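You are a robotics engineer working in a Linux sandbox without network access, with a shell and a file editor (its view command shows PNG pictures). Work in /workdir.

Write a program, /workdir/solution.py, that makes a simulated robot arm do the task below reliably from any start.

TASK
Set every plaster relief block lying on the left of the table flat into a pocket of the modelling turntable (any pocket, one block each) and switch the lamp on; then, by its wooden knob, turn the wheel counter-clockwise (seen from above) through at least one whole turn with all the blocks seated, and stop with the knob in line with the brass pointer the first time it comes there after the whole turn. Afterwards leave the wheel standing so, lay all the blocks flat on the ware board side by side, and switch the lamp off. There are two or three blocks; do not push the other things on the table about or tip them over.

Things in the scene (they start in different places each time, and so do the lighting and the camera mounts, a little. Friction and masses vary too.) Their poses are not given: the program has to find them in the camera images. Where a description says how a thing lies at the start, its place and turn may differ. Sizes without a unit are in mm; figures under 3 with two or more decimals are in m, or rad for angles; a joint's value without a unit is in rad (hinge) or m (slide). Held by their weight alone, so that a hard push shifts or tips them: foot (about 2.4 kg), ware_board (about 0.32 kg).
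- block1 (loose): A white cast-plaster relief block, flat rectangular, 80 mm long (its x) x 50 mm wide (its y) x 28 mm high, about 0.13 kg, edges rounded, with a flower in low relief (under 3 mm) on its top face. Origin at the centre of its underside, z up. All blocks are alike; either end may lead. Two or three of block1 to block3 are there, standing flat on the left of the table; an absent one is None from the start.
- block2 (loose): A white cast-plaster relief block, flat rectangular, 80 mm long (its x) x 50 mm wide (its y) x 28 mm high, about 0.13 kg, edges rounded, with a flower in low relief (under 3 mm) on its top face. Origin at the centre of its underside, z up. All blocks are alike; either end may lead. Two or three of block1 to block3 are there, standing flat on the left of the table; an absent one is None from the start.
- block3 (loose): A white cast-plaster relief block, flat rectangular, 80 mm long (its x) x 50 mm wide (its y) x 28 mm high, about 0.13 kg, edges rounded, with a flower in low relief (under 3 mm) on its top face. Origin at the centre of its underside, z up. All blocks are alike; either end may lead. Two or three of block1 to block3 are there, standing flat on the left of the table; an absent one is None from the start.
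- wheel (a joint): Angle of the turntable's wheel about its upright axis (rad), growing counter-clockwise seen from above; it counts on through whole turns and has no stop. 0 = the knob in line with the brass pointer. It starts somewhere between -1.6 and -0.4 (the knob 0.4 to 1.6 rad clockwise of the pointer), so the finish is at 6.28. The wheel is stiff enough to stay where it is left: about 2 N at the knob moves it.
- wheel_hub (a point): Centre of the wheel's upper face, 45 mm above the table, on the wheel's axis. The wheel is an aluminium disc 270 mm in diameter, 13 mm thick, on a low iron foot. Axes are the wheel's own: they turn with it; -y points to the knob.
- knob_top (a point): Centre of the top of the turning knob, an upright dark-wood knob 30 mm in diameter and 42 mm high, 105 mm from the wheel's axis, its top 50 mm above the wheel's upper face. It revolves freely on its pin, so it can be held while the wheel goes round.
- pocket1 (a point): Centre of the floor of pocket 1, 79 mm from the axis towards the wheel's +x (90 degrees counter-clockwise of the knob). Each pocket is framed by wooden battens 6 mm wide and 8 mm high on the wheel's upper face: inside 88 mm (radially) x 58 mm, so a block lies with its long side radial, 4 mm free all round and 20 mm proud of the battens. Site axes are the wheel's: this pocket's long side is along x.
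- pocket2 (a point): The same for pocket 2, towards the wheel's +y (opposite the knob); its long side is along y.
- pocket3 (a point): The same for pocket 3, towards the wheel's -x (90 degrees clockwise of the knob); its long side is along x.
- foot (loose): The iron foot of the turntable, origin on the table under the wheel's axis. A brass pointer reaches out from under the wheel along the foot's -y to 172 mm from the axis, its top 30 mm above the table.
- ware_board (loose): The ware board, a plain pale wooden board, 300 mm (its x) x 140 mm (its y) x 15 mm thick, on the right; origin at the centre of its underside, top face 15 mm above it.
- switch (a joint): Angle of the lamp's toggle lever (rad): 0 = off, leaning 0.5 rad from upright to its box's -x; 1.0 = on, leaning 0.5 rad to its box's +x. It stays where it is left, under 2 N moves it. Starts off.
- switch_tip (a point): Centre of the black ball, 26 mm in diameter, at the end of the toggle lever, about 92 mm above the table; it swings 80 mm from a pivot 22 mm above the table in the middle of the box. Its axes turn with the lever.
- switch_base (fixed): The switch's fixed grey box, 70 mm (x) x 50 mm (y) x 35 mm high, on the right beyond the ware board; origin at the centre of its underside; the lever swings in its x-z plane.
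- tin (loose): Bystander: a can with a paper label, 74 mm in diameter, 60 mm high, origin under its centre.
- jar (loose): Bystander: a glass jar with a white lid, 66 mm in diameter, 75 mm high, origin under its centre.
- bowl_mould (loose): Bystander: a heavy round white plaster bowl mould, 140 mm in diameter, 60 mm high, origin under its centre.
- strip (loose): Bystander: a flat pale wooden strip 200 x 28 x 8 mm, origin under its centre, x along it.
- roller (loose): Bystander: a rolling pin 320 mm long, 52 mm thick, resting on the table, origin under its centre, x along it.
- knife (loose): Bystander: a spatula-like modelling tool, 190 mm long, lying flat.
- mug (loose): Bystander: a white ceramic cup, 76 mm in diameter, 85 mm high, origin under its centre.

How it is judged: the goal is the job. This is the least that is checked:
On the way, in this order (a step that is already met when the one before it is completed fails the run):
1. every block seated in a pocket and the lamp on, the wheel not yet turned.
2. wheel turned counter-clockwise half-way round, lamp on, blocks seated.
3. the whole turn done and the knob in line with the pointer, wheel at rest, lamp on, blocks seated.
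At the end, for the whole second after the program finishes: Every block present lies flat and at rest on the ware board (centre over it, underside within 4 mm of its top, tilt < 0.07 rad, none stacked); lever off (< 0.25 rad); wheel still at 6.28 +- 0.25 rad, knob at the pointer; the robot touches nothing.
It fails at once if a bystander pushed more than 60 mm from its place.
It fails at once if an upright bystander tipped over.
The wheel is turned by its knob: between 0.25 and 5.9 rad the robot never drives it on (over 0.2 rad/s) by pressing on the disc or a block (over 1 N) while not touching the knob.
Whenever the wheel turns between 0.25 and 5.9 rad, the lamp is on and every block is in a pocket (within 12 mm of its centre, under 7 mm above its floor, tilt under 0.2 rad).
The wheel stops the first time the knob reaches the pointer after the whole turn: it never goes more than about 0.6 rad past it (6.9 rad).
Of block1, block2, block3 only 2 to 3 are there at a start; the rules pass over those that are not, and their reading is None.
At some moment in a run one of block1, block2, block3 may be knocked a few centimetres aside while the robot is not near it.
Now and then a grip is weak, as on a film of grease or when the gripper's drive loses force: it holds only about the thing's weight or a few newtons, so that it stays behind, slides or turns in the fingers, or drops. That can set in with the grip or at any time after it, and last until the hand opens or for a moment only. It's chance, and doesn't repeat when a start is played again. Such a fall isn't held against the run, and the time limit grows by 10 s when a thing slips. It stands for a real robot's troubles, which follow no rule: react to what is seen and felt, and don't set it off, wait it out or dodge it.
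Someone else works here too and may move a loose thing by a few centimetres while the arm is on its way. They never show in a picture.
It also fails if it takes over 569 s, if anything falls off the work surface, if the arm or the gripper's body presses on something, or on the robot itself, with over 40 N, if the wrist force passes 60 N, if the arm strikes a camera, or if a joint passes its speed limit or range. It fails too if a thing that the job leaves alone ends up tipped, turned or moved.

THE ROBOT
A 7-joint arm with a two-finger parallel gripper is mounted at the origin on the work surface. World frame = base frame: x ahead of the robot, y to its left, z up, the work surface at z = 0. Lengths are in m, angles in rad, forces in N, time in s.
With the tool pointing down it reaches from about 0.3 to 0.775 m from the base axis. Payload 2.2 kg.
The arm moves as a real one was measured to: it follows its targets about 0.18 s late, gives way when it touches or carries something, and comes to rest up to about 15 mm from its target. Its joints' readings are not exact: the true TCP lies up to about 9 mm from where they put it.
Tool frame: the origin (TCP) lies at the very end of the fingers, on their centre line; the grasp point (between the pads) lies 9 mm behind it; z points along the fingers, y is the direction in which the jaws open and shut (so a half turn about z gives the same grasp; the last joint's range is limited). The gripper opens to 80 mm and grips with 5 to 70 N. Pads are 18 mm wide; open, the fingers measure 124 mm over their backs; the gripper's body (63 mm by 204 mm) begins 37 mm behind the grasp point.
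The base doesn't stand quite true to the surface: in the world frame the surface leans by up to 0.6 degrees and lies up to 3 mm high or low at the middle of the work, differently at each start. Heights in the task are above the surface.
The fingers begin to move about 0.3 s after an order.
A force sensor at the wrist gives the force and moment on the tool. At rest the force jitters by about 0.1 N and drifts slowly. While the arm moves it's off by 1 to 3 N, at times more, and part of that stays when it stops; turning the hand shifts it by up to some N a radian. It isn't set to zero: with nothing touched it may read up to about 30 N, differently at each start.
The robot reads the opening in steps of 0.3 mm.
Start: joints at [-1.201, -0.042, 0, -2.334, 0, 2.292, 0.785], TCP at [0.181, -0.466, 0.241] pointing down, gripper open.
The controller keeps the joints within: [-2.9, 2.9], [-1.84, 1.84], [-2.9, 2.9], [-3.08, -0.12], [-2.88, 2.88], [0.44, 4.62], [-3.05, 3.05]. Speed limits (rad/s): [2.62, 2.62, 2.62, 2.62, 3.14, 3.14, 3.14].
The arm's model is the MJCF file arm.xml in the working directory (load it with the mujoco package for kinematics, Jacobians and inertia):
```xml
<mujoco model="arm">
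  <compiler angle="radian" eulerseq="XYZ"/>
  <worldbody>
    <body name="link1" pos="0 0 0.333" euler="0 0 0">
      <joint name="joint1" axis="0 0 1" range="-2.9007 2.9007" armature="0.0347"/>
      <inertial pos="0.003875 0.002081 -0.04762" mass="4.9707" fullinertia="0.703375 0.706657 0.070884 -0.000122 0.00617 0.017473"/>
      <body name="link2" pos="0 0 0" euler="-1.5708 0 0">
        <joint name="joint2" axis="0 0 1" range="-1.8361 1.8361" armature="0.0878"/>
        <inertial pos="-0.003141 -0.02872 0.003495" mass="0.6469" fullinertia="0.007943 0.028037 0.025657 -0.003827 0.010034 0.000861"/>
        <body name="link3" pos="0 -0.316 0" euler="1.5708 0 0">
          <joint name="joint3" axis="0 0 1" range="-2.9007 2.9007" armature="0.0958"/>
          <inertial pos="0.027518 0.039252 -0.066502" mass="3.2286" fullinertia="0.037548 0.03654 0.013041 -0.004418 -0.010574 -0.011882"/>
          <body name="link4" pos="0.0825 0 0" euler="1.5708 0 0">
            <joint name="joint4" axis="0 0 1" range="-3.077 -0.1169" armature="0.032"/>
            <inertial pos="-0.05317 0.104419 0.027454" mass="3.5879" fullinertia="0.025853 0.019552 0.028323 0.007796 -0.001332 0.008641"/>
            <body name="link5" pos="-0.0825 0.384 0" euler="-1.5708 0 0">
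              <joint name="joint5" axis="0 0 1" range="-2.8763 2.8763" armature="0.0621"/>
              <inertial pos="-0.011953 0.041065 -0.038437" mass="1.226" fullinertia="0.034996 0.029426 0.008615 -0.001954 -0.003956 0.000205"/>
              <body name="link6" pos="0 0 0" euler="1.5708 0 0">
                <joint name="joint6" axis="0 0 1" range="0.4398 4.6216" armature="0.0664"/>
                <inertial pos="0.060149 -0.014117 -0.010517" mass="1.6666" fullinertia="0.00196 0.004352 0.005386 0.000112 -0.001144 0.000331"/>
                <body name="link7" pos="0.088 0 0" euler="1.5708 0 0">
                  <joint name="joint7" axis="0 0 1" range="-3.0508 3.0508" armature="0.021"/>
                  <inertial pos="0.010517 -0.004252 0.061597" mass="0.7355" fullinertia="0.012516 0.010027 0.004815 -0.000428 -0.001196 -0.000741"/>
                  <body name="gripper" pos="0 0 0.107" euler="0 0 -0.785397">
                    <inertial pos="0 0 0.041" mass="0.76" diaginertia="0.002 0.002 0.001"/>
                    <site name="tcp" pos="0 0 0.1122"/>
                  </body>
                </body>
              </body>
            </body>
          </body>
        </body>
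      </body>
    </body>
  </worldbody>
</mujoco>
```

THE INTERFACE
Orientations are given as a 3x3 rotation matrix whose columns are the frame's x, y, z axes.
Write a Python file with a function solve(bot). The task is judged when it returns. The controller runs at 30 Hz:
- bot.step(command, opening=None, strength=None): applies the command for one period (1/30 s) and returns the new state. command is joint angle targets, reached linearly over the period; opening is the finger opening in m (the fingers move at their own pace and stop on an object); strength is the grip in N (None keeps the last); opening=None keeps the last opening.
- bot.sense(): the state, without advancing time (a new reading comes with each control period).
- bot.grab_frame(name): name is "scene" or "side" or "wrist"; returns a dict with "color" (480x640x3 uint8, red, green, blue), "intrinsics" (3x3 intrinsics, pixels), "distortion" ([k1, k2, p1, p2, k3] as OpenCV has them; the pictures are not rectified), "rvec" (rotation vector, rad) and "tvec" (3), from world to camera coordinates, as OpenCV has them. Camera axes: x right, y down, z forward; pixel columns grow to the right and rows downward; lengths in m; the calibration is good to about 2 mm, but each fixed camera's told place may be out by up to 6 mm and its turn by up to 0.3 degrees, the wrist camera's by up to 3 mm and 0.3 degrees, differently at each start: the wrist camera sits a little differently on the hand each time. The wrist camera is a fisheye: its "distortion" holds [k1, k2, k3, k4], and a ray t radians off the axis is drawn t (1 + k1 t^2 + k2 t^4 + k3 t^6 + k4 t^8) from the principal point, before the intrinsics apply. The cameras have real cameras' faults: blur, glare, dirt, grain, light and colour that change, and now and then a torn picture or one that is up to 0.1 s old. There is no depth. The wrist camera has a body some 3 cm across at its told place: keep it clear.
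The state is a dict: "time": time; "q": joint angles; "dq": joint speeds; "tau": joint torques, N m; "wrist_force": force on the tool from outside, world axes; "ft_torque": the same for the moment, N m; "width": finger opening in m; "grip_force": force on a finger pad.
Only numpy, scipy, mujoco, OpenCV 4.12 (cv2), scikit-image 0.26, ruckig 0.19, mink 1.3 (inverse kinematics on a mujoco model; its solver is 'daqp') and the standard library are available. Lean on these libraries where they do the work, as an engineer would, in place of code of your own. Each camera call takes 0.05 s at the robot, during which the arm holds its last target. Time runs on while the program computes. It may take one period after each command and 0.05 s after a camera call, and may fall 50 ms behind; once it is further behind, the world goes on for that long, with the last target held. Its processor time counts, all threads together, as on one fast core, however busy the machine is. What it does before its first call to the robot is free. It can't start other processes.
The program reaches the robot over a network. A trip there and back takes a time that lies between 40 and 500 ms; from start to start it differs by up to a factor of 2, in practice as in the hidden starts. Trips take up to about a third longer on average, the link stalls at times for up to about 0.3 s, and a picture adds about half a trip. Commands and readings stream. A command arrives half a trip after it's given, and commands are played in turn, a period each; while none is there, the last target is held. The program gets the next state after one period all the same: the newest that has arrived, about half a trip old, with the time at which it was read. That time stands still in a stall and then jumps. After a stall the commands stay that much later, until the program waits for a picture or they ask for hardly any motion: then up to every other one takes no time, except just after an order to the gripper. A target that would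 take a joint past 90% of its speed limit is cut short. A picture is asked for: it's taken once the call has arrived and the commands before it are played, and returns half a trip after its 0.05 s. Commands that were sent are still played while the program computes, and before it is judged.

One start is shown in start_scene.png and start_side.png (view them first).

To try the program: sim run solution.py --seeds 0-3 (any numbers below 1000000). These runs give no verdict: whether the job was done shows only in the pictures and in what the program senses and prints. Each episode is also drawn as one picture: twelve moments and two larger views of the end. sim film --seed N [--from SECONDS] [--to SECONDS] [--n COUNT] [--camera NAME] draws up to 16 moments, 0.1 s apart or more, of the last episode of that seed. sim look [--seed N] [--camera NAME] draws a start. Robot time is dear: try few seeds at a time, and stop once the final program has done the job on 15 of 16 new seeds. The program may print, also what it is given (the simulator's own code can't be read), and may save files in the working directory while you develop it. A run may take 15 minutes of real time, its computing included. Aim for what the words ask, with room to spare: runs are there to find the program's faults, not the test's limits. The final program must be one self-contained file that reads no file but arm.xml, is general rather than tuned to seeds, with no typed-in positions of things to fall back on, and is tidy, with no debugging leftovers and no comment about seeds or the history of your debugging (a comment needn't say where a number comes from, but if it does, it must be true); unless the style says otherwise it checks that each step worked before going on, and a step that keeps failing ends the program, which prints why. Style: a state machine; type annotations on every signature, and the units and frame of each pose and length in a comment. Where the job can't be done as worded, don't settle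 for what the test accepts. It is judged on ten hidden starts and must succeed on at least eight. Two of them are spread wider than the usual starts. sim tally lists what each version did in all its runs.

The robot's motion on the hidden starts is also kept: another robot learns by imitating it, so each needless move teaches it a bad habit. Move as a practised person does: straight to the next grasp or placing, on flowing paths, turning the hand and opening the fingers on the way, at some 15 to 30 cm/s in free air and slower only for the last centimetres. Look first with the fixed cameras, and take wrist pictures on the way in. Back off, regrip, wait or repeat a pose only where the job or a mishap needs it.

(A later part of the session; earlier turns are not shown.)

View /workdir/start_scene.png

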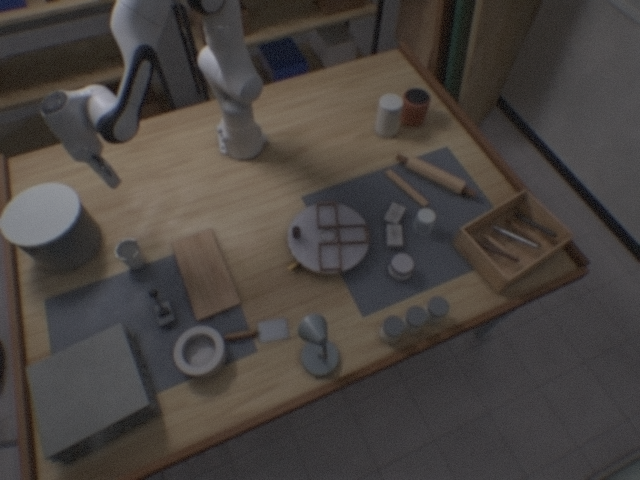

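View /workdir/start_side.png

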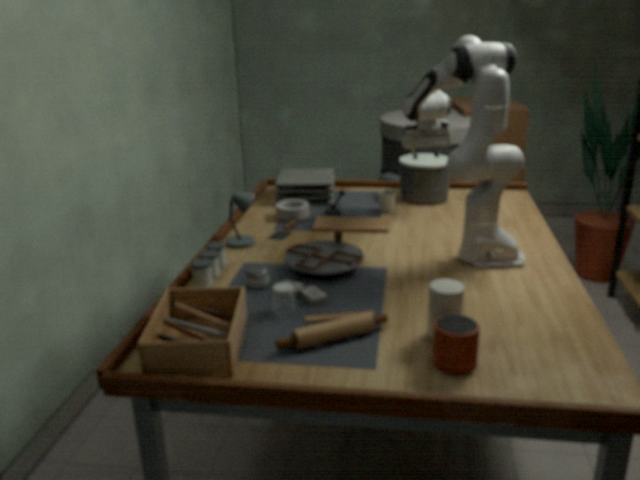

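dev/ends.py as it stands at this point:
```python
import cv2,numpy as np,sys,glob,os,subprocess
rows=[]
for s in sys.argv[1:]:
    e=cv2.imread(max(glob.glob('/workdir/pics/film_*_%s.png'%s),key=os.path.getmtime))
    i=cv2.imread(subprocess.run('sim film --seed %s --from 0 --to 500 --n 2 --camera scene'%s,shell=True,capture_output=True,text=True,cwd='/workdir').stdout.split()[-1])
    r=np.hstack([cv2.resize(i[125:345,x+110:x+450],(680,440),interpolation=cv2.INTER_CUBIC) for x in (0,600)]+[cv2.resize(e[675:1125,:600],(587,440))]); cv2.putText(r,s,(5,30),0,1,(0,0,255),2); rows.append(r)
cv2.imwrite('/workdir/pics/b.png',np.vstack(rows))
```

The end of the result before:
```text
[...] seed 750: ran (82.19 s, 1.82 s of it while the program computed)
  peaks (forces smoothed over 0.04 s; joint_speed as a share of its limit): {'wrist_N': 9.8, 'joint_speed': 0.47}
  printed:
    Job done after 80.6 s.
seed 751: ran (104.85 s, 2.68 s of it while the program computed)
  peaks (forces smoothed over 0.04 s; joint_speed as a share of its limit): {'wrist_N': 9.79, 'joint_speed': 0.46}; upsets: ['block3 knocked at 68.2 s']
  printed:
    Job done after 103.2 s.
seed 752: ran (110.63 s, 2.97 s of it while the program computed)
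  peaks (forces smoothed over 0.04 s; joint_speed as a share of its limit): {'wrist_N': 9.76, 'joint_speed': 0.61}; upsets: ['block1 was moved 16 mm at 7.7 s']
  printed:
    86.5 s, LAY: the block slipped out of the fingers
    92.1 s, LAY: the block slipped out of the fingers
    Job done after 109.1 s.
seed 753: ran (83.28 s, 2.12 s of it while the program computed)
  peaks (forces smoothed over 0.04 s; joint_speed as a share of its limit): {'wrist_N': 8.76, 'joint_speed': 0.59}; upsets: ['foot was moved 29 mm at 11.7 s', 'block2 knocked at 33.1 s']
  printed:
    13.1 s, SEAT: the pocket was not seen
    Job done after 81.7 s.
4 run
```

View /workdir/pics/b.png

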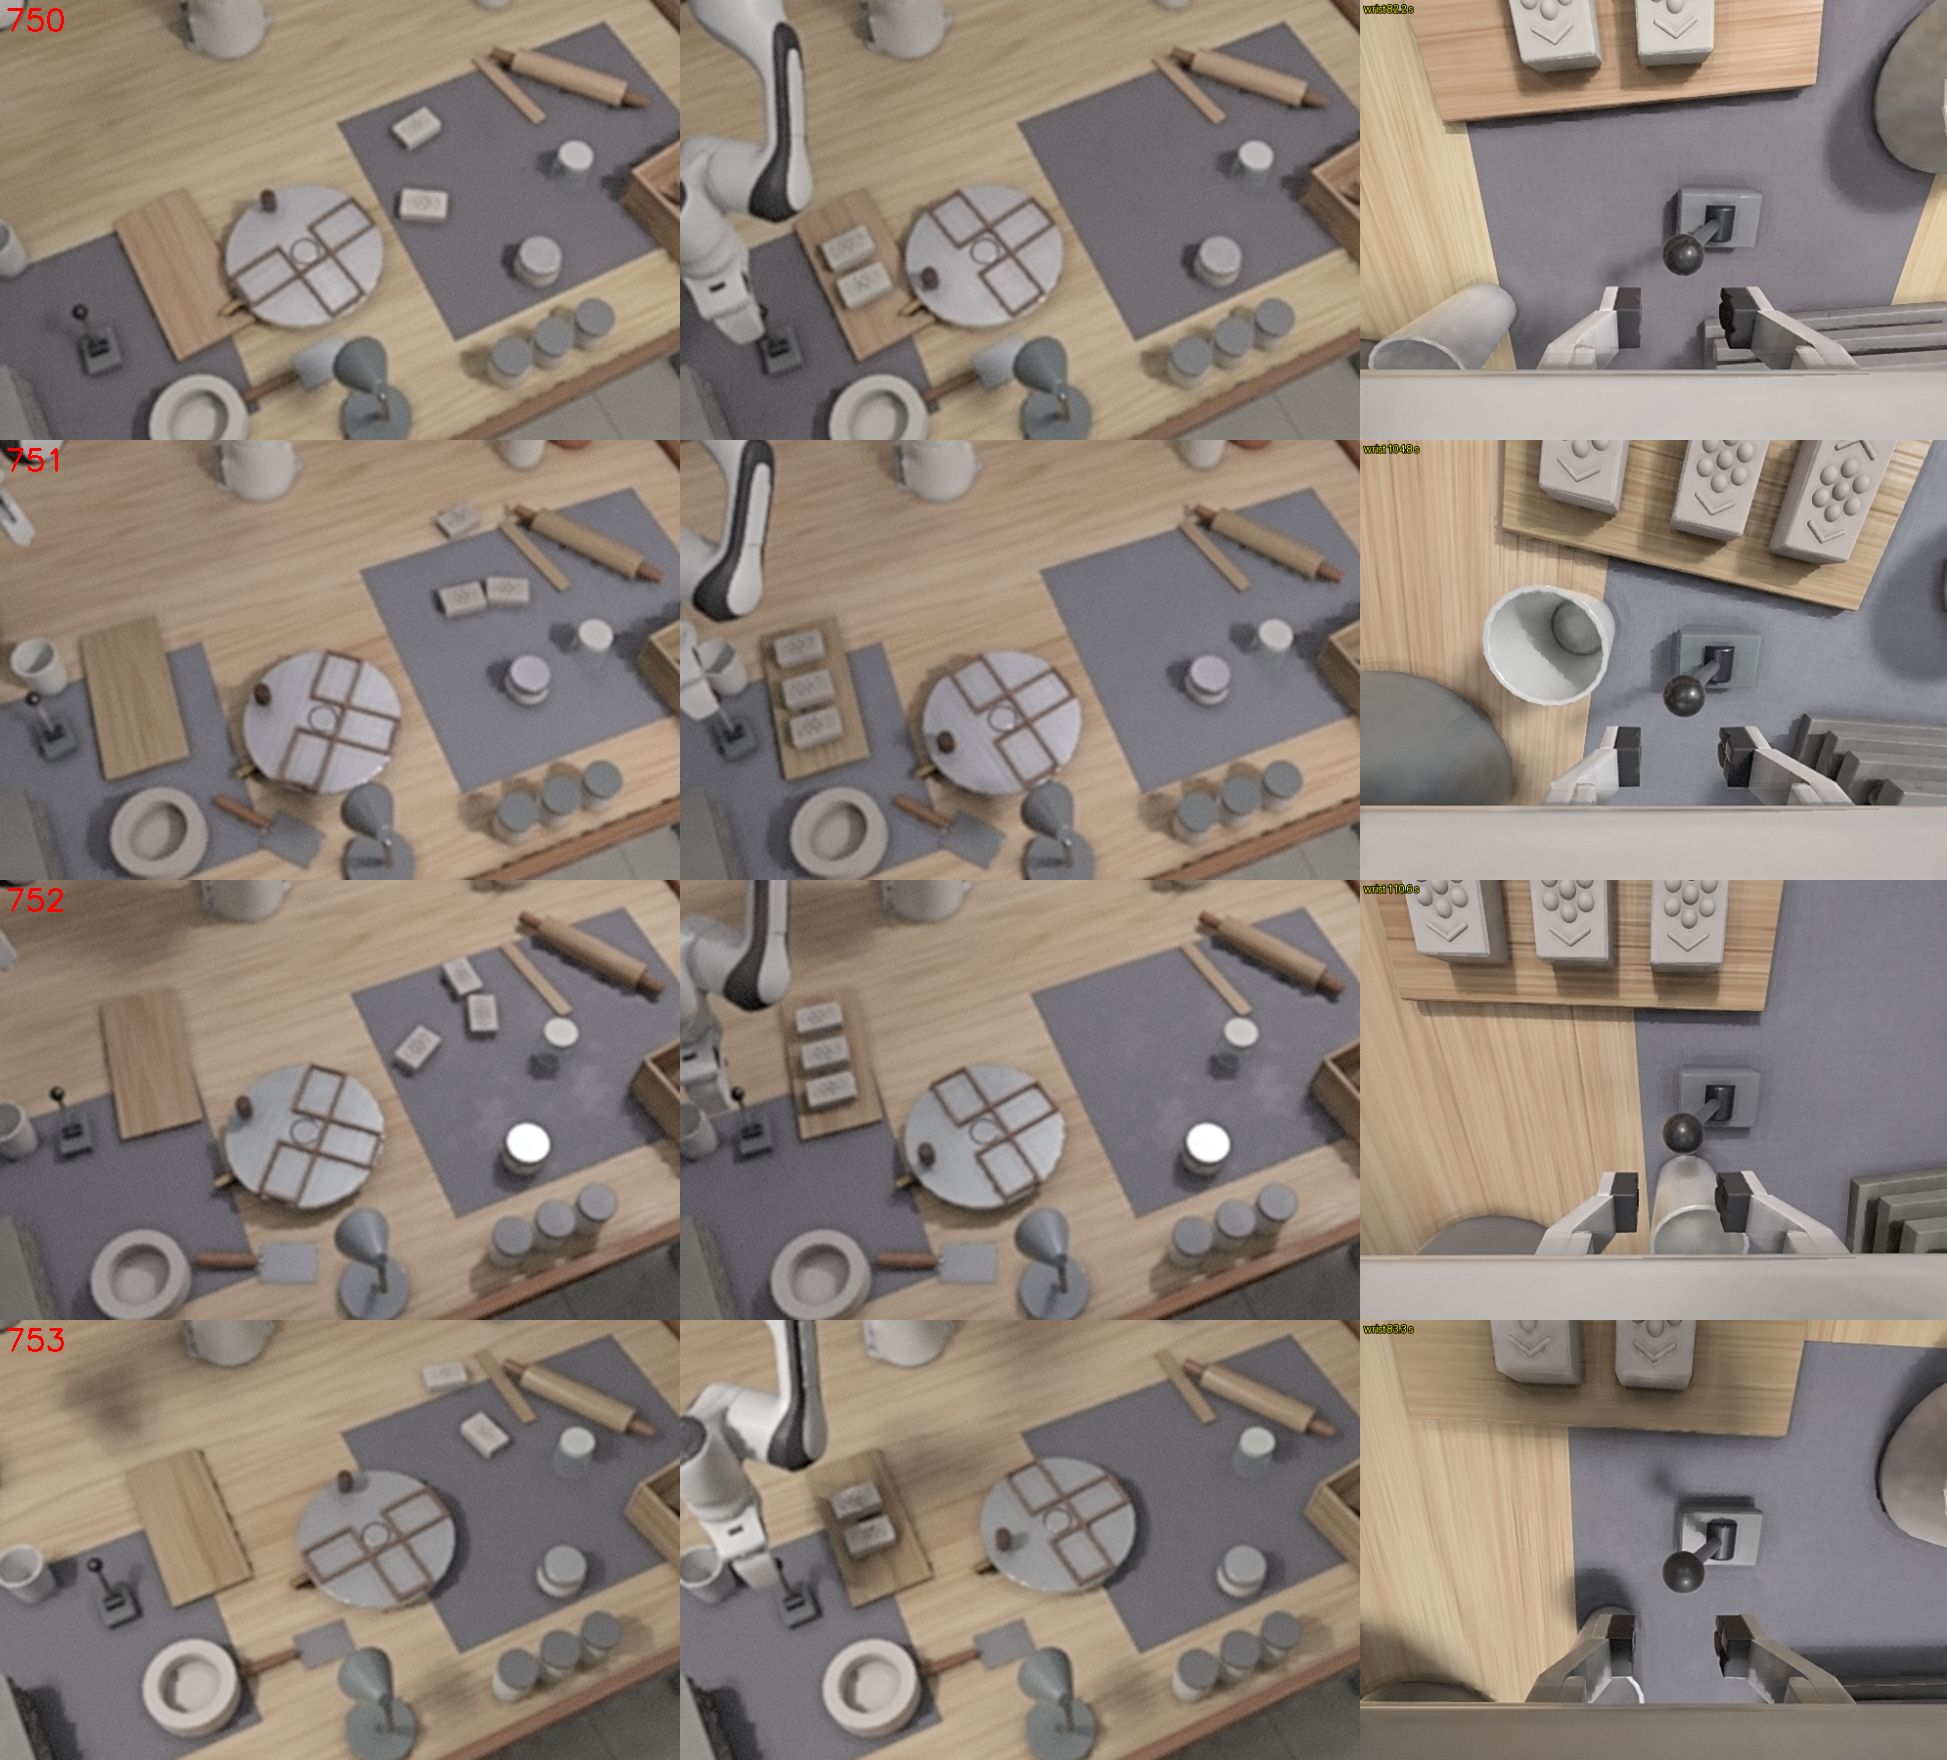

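```bash
cd /workdir; sim run solution.py --seeds 754-757 | grep -v drawn; python dev/ends.py 754 755 756 757
```

View /workdir/pics/b.png

```text
seed 754: ran (102.77 s, 4.14 s of it while the program computed)
  peaks (forces smoothed over 0.04 s; joint_speed as a share of its limit): {'wrist_N': 11.21, 'joint_speed': 0.63}; upsets: ['block1 was moved 17 mm at 7.6 s', 'block3 knocked at 36.3 s']
  printed:
    19.4 s, PICK: there is no room for the fingers round the block
    46.5 s, TURN: a block is not seated in its pocket
    Job done after 101.2 s.
seed 755: ran (106.17 s, 2.52 s of it while the program computed)
  peaks (forces smoothed over 0.04 s; joint_speed as a share of its limit): {'wrist_N': 7.34, 'joint_speed': 0.42}
  printed:
    Job done after 104.5 s.
seed 756: ran (81.89 s, 1.84 s of it while the program computed)
  peaks (forces smoothed over 0.04 s; joint_speed as a share of its limit): {'wrist_N': 7.67, 'joint_speed': 0.44}; upsets: ['foot was moved 21 mm at 5.5 s', 'block2 knocked at 56.7 s']
  printed:
    Job done after 80.2 s.
seed 757: ran (85.93 s, 2.15 s of it while the program computed)
  peaks (forces smoothed over 0.04 s; joint_speed as a share of its limit): {'wrist_N': 8.37, 'joint_speed': 0.48}; upsets: ['block2 knocked at 32.9 s']
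  printed:
    Job done after 84.3 s.
4 run
```

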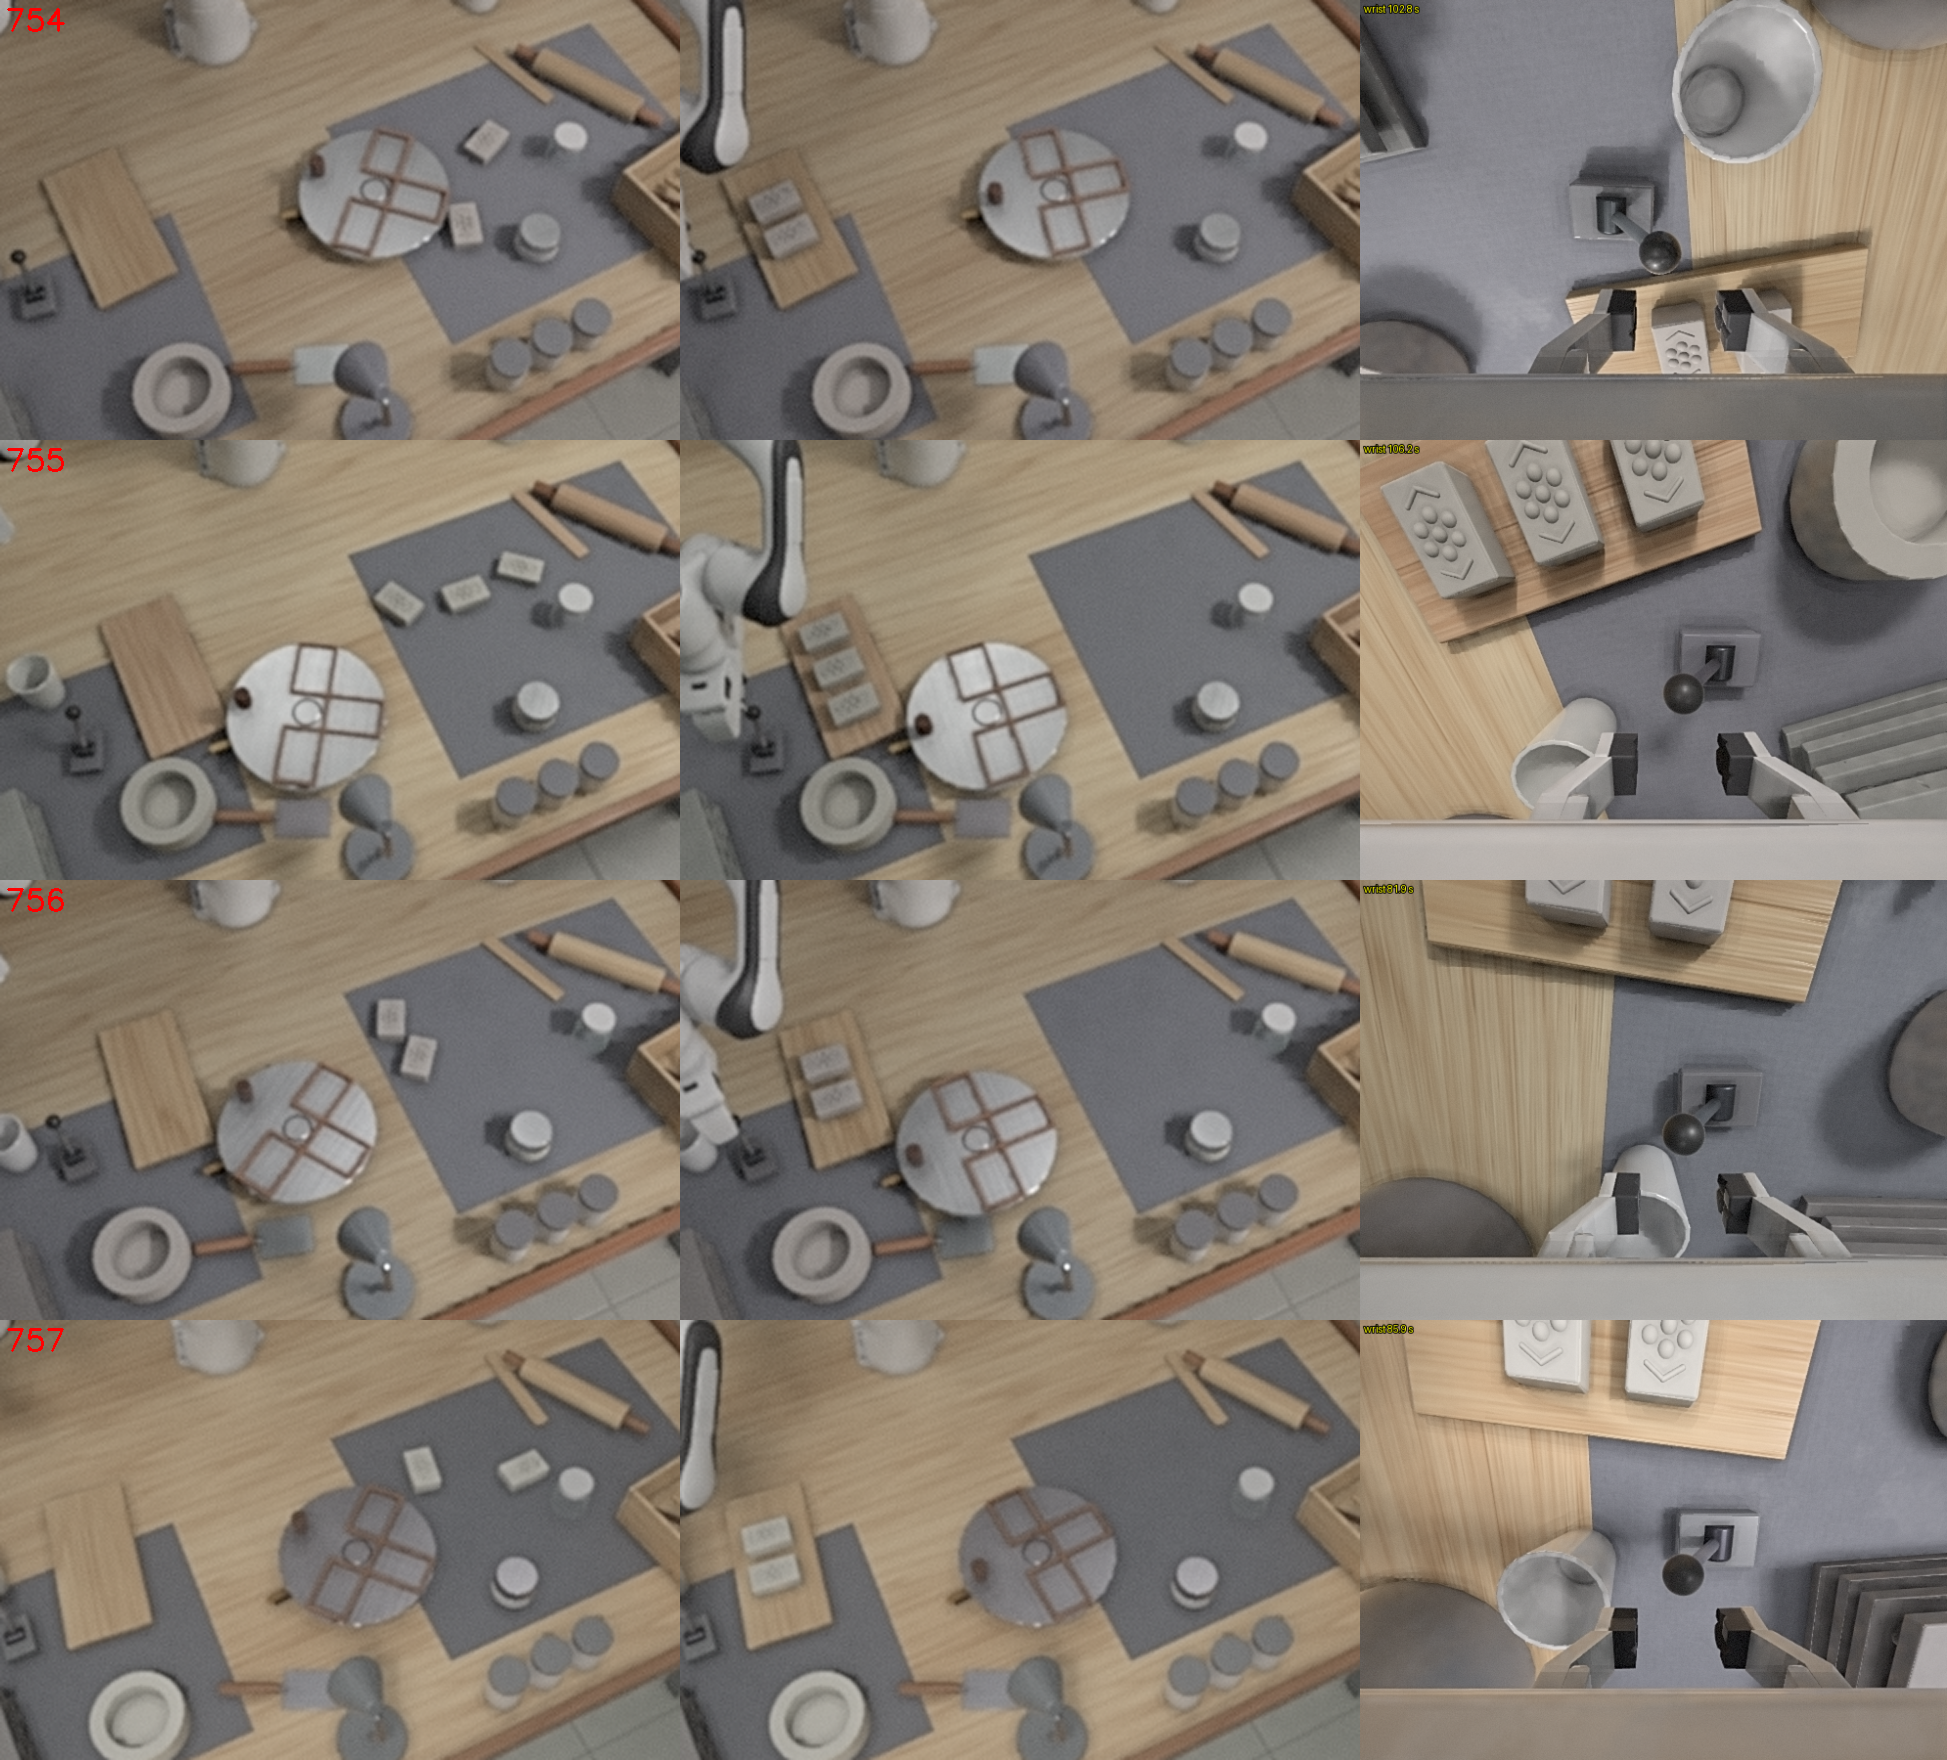

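```bash
cd /workdir; f=$(sim film --seed 754 --from 44 --to 76 --n 16 --camera wrist | awk '{print $2}'); cp $f pics/c.png; sim run solution.py --seeds 758-761 | grep -v drawn; python dev/ends.py 758 759 760 761
```

View /workdir/pics/c.png

View /workdir/pics/b.png

```text
seed 758: ran (91.41 s, 2.66 s of it while the program computed)
  peaks (forces smoothed over 0.04 s; joint_speed as a share of its limit): {'wrist_N': 9.44, 'joint_speed': 0.52}; upsets: ['block1 was moved 20 mm at 11.9 s', 'block2 knocked at 71.3 s']
  printed:
    18.8 s, PICK: there is no room for the fingers round the block
    Job done after 89.8 s.
seed 759: ran (102.41 s, 3.02 s of it while the program computed)
  peaks (forces smoothed over 0.04 s; joint_speed as a share of its limit): {'wrist_N': 10.81, 'joint_speed': 0.63}; upsets: ['block3 knocked at 37.6 s']
  printed:
    Job done after 100.8 s.
seed 760: ran (112.43 s, 2.43 s of it while the program computed)
  peaks (forces smoothed over 0.04 s; joint_speed as a share of its limit): {'wrist_N': 11.24, 'joint_speed': 0.46}; upsets: ['block1 knocked at 46.2 s']
  printed:
    11.4 s, SEAT: the block slipped out of the fingers
    Job done after 110.8 s.
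seed 761: ran (91.4 s, 2.41 s of it while the program computed)
  peaks (forces smoothed over 0.04 s; joint_speed as a share of its limit): {'wrist_N': 11.02, 'joint_speed': 0.58}
  printed:
    12.1 s, SEAT: the block slipped out of the fingers
    Job done after 89.7 s.
4 run
```

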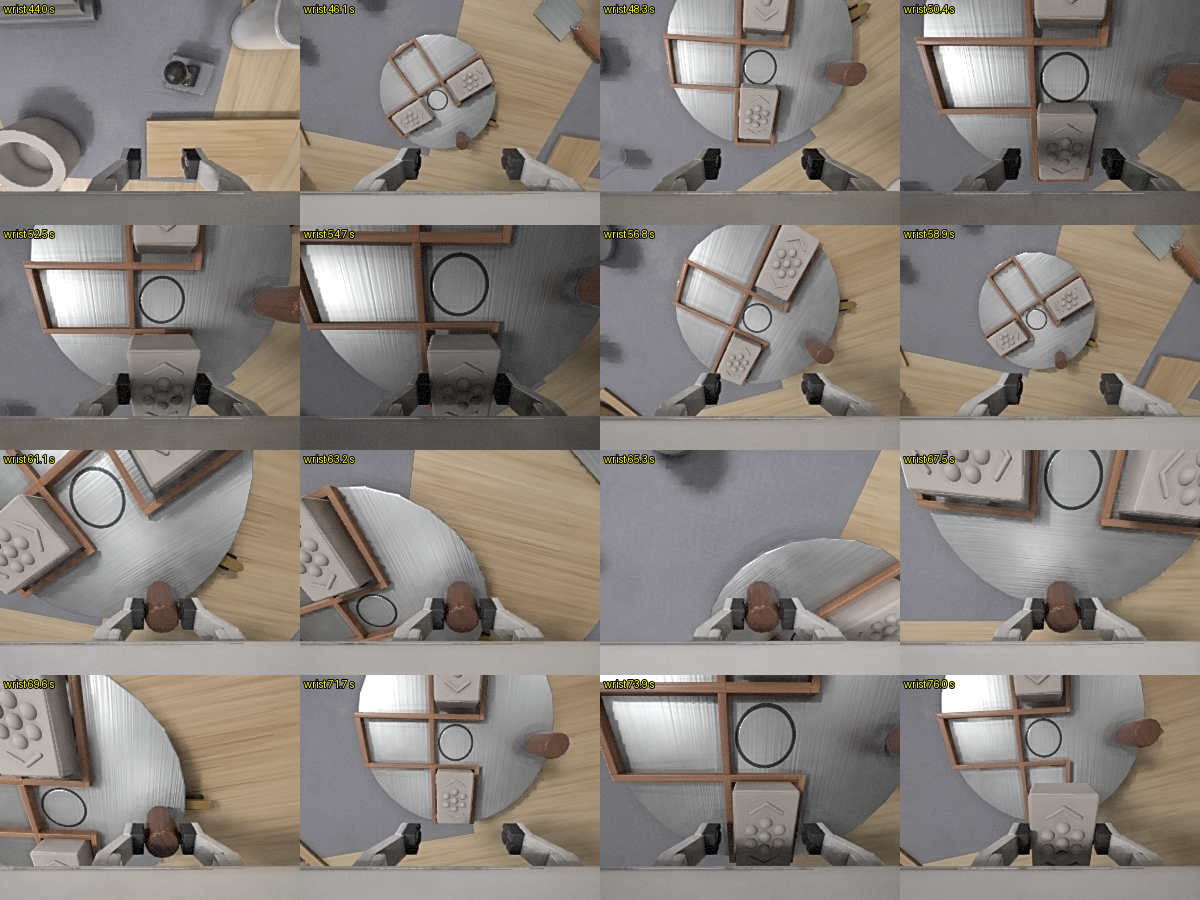

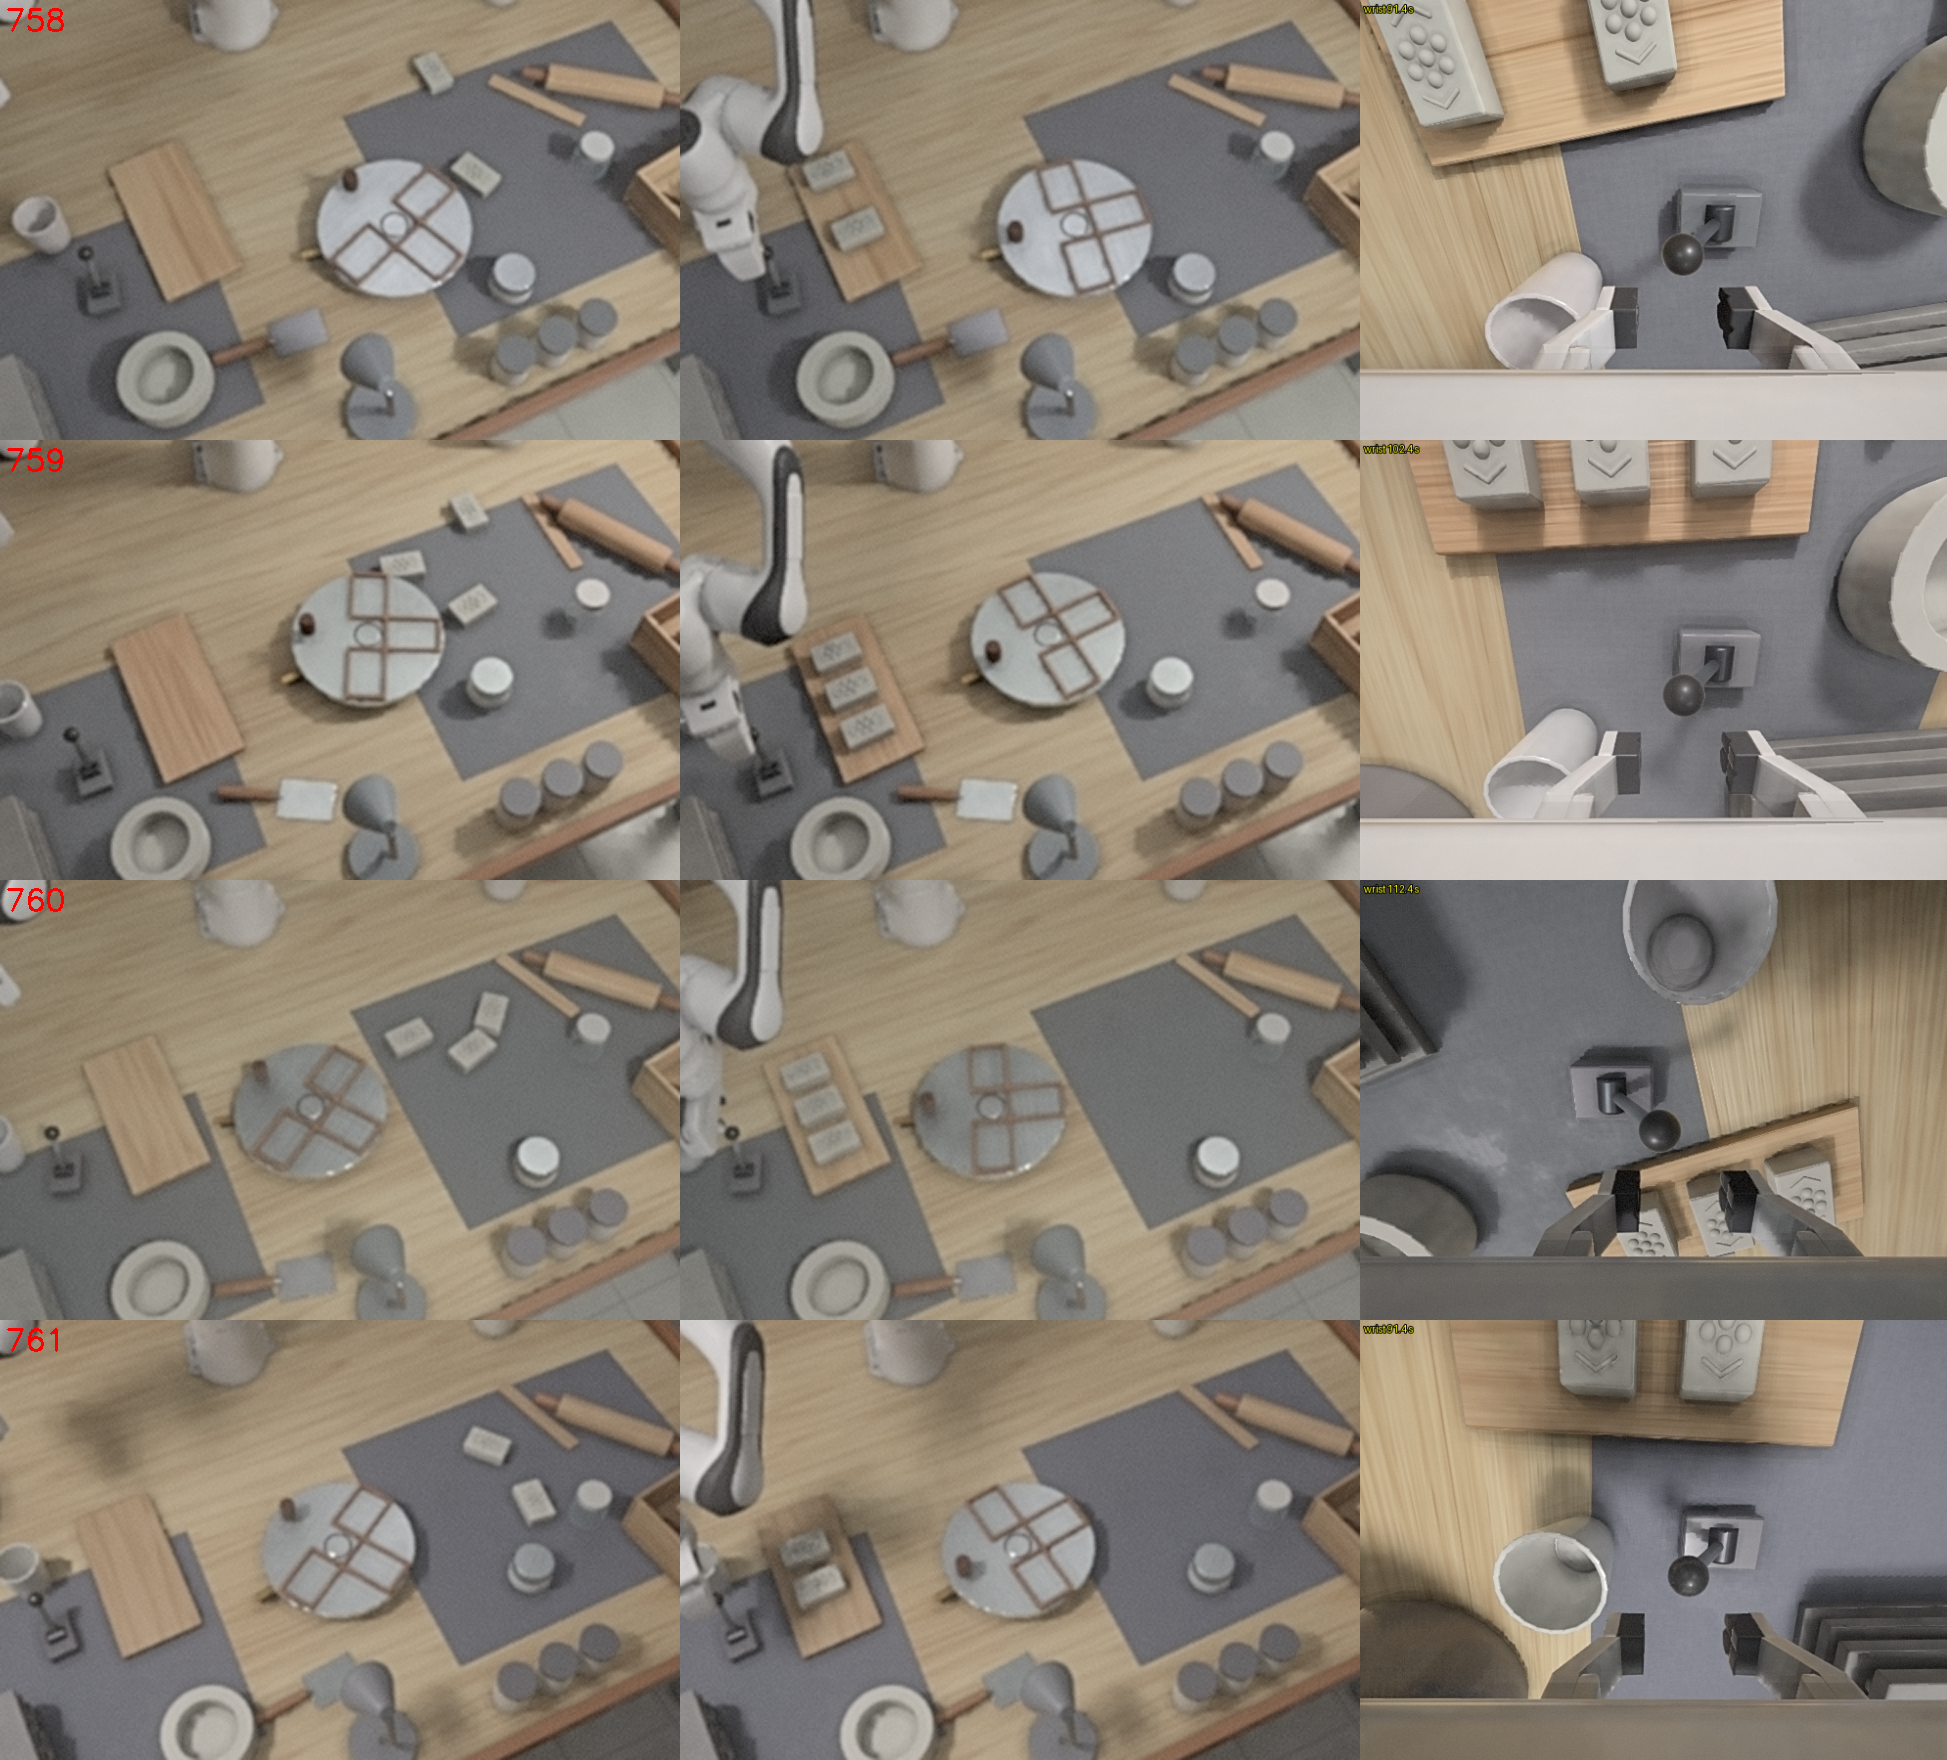

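```bash
cd /workdir; sim run solution.py --seeds 762-765 | grep -v drawn; python dev/ends.py 762 763 764 765; md5sum solution.py; sim tally | tail -30
```

View /workdir/pics/b.png

```text
seed 762: ran (84.22 s, 2.0 s of it while the program computed)
  peaks (forces smoothed over 0.04 s; joint_speed as a share of its limit): {'wrist_N': 6.18, 'joint_speed': 0.51}; upsets: ['block1 was moved 34 mm at 18.1 s']
  printed:
    Job done after 82.5 s.
seed 763: ran (99.87 s, 2.74 s of it while the program computed)
  peaks (forces smoothed over 0.04 s; joint_speed as a share of its limit): {'wrist_N': 10.18, 'joint_speed': 0.61}
  printed:
    Job done after 98.3 s.
seed 764: ran (81.73 s, 2.33 s of it while the program computed)
  peaks (forces smoothed over 0.04 s; joint_speed as a share of its limit): {'wrist_N': 10.59, 'joint_speed': 0.54}; upsets: ['block1 knocked at 31.3 s']
  printed:
    Job done after 80.1 s.
seed 765: ran (85.64 s, 2.12 s of it while the program computed)
  peaks (forces smoothed over 0.04 s; joint_speed as a share of its limit): {'wrist_N': 8.15, 'joint_speed': 0.43}; upsets: ['block3 knocked at 17.1 s']
  printed:
    Job done after 84.0 s.
4 run
3a699d5c550dc72e1e4e44867311d60b  solution.py
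versions 1-12: 152 runs
version 13, dev/inj2.py: 1 runs, on seeds 402; peak wrist force 10 N, highest fall 1 mm, largest shift of a thing to be left alone 0 mm
version 14, solution.py: 8 runs, on seeds 500-507; peak wrist force 14 N, highest fall 0 mm, largest shift of a thing to be left alone 0 mm
version 15, solution.py: 4 runs, on seeds 700-703; peak wrist force 17 N, highest fall 1 mm, largest shift of a thing to be left alone 0 mm
version 16, solution.py: 8 runs, on seeds 710-717; peak wrist force 13 N, highest fall 3 mm, largest shift of a thing to be left alone 0 mm
version 17, dev/rec.py: 3 runs, on seeds 713,721,723; peak wrist force 12 N, highest fall 1 mm, largest shift of a thing to be left alone 0 mm
version 18, solution.py: 4 runs, on seeds 720-723; peak wrist force 11 N, highest fall 1 mm, largest shift of a thing to be left alone 0 mm
version 19, solution.py: 8 runs, on seeds 730-737; peak wrist force 11 N, highest fall 2 mm, largest shift of a thing to be left alone 8 mm
version 20, dev/rec2.py: 1 runs, on seeds 735; peak wrist force 14 N, highest fall 1 mm, largest shift of a thing to be left alone 0 mm
version 21, dev/rec.py: 3 runs, on seeds 735,740,742; peak wrist force 12 N, highest fall 0 mm, largest shift of a thing to be left alone 0 mm
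version 22, solution.py: 4 runs, on seeds 740-743; peak wrist force 12 N, highest fall 0 mm, largest shift of a thing to be left alone 0 mm
version 23, dev/probe2.py: 1 runs, on seeds 742; peak wrist force 0 N, highest fall 0 mm, largest shift of a thing to be left alone 0 mm
version 24, solution.py as it stands: 16 runs, on seeds 750-765; peak wrist force 11 N, highest fall 1 mm, largest shift of a thing to be left alone 0 mm
```

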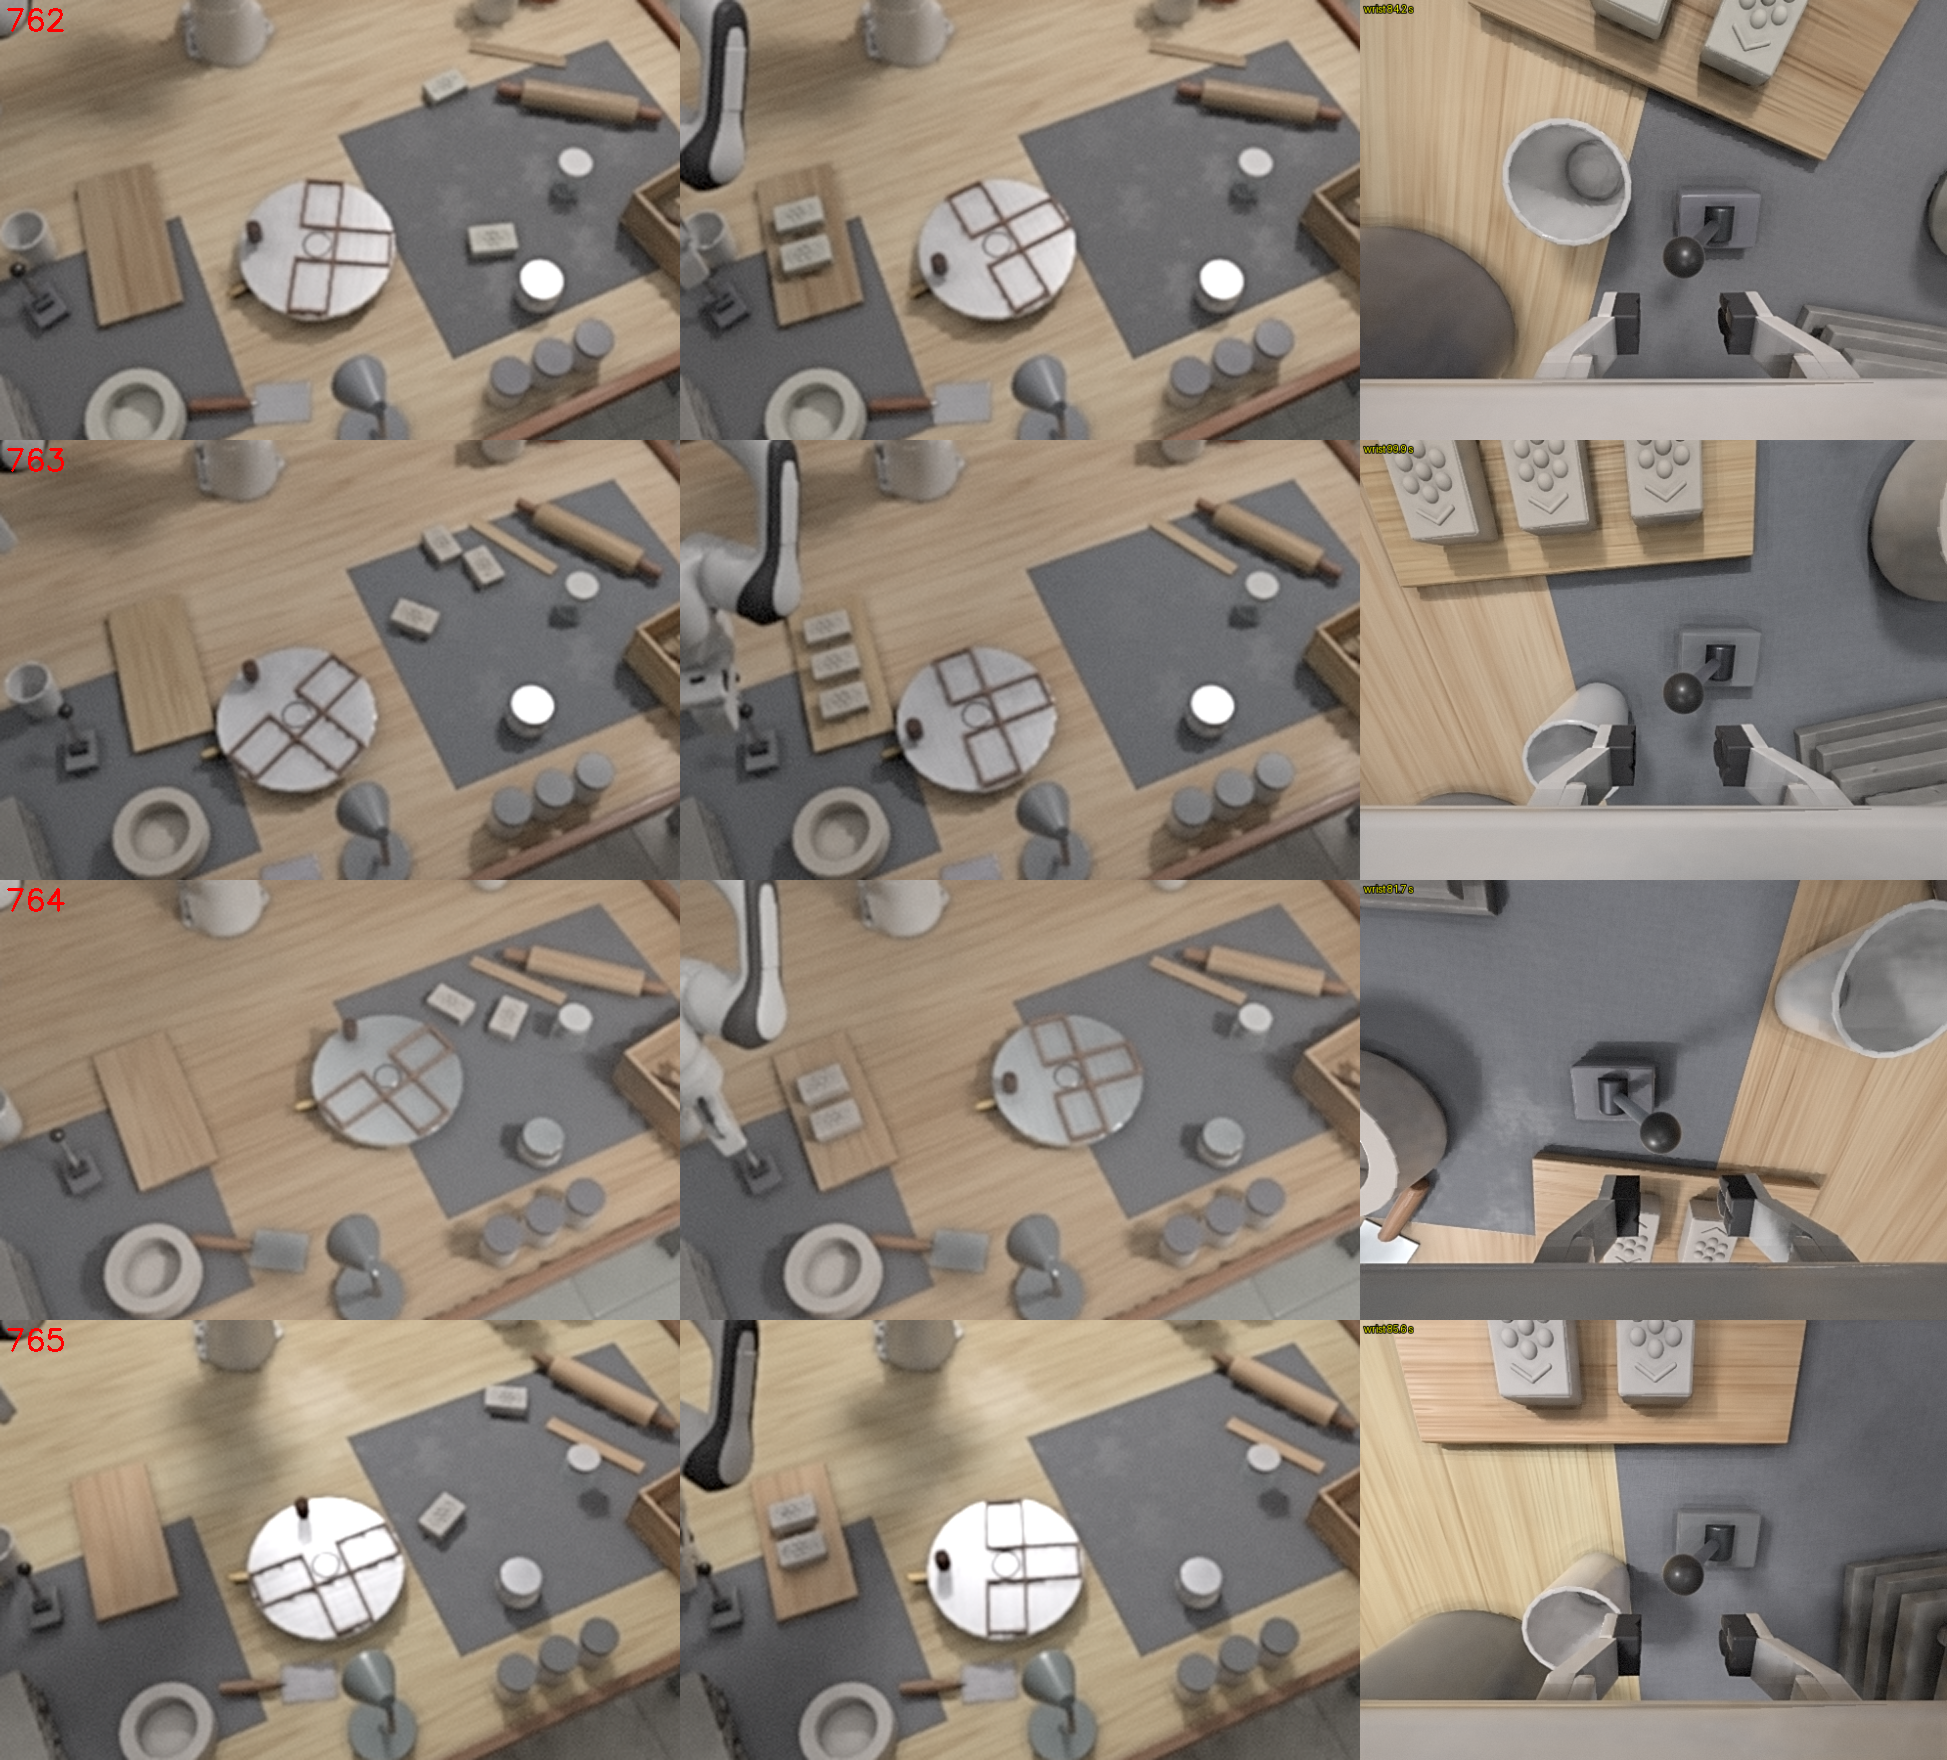

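```bash
cd /workdir; md5sum solution.py; wc -l solution.py; python -m pyflakes solution.py; awk 'length>110' solution.py; grep -n -i 'seed\|debug\|pickle\|open(' solution.py; grep -n 'from_xml\|print(' solution.py; python - <<'E'
import ast,re
src=open('solution.py').read(); t=ast.parse(src)
for n in ast.walk(t):
    if isinstance(n,ast.FunctionDef):
        if n.returns is None or any(a.annotation is None and a.arg not in('self','cls') for a in n.args.args): print('untyped',n.name)
        if len(re.findall(r'\b%s\b'%n.name,src))<2: print('named once:',n.name)
E
sim tally | tail -1
```

```text
3a699d5c550dc72e1e4e44867311d60b  solution.py
1819 solution.py
839:        self.model = mujoco.MjModel.from_xml_path("arm.xml")
1254:                print(f"{self.arm.state['time']:.1f} s, {state.name}: {failure}")
1256:                    print(f"Giving up: {state.name} keeps failing ({failure}).")
1259:        print(f"Job done after {self.arm.state['time']:.1f} s.")
1793:            print("No block lies where the survey showed a third one.")
version 24, solution.py as it stands: 16 runs, on seeds 750-765; peak wrist force 11 N, highest fall 1 mm, largest shift of a thing to be left alone 0 mm
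```

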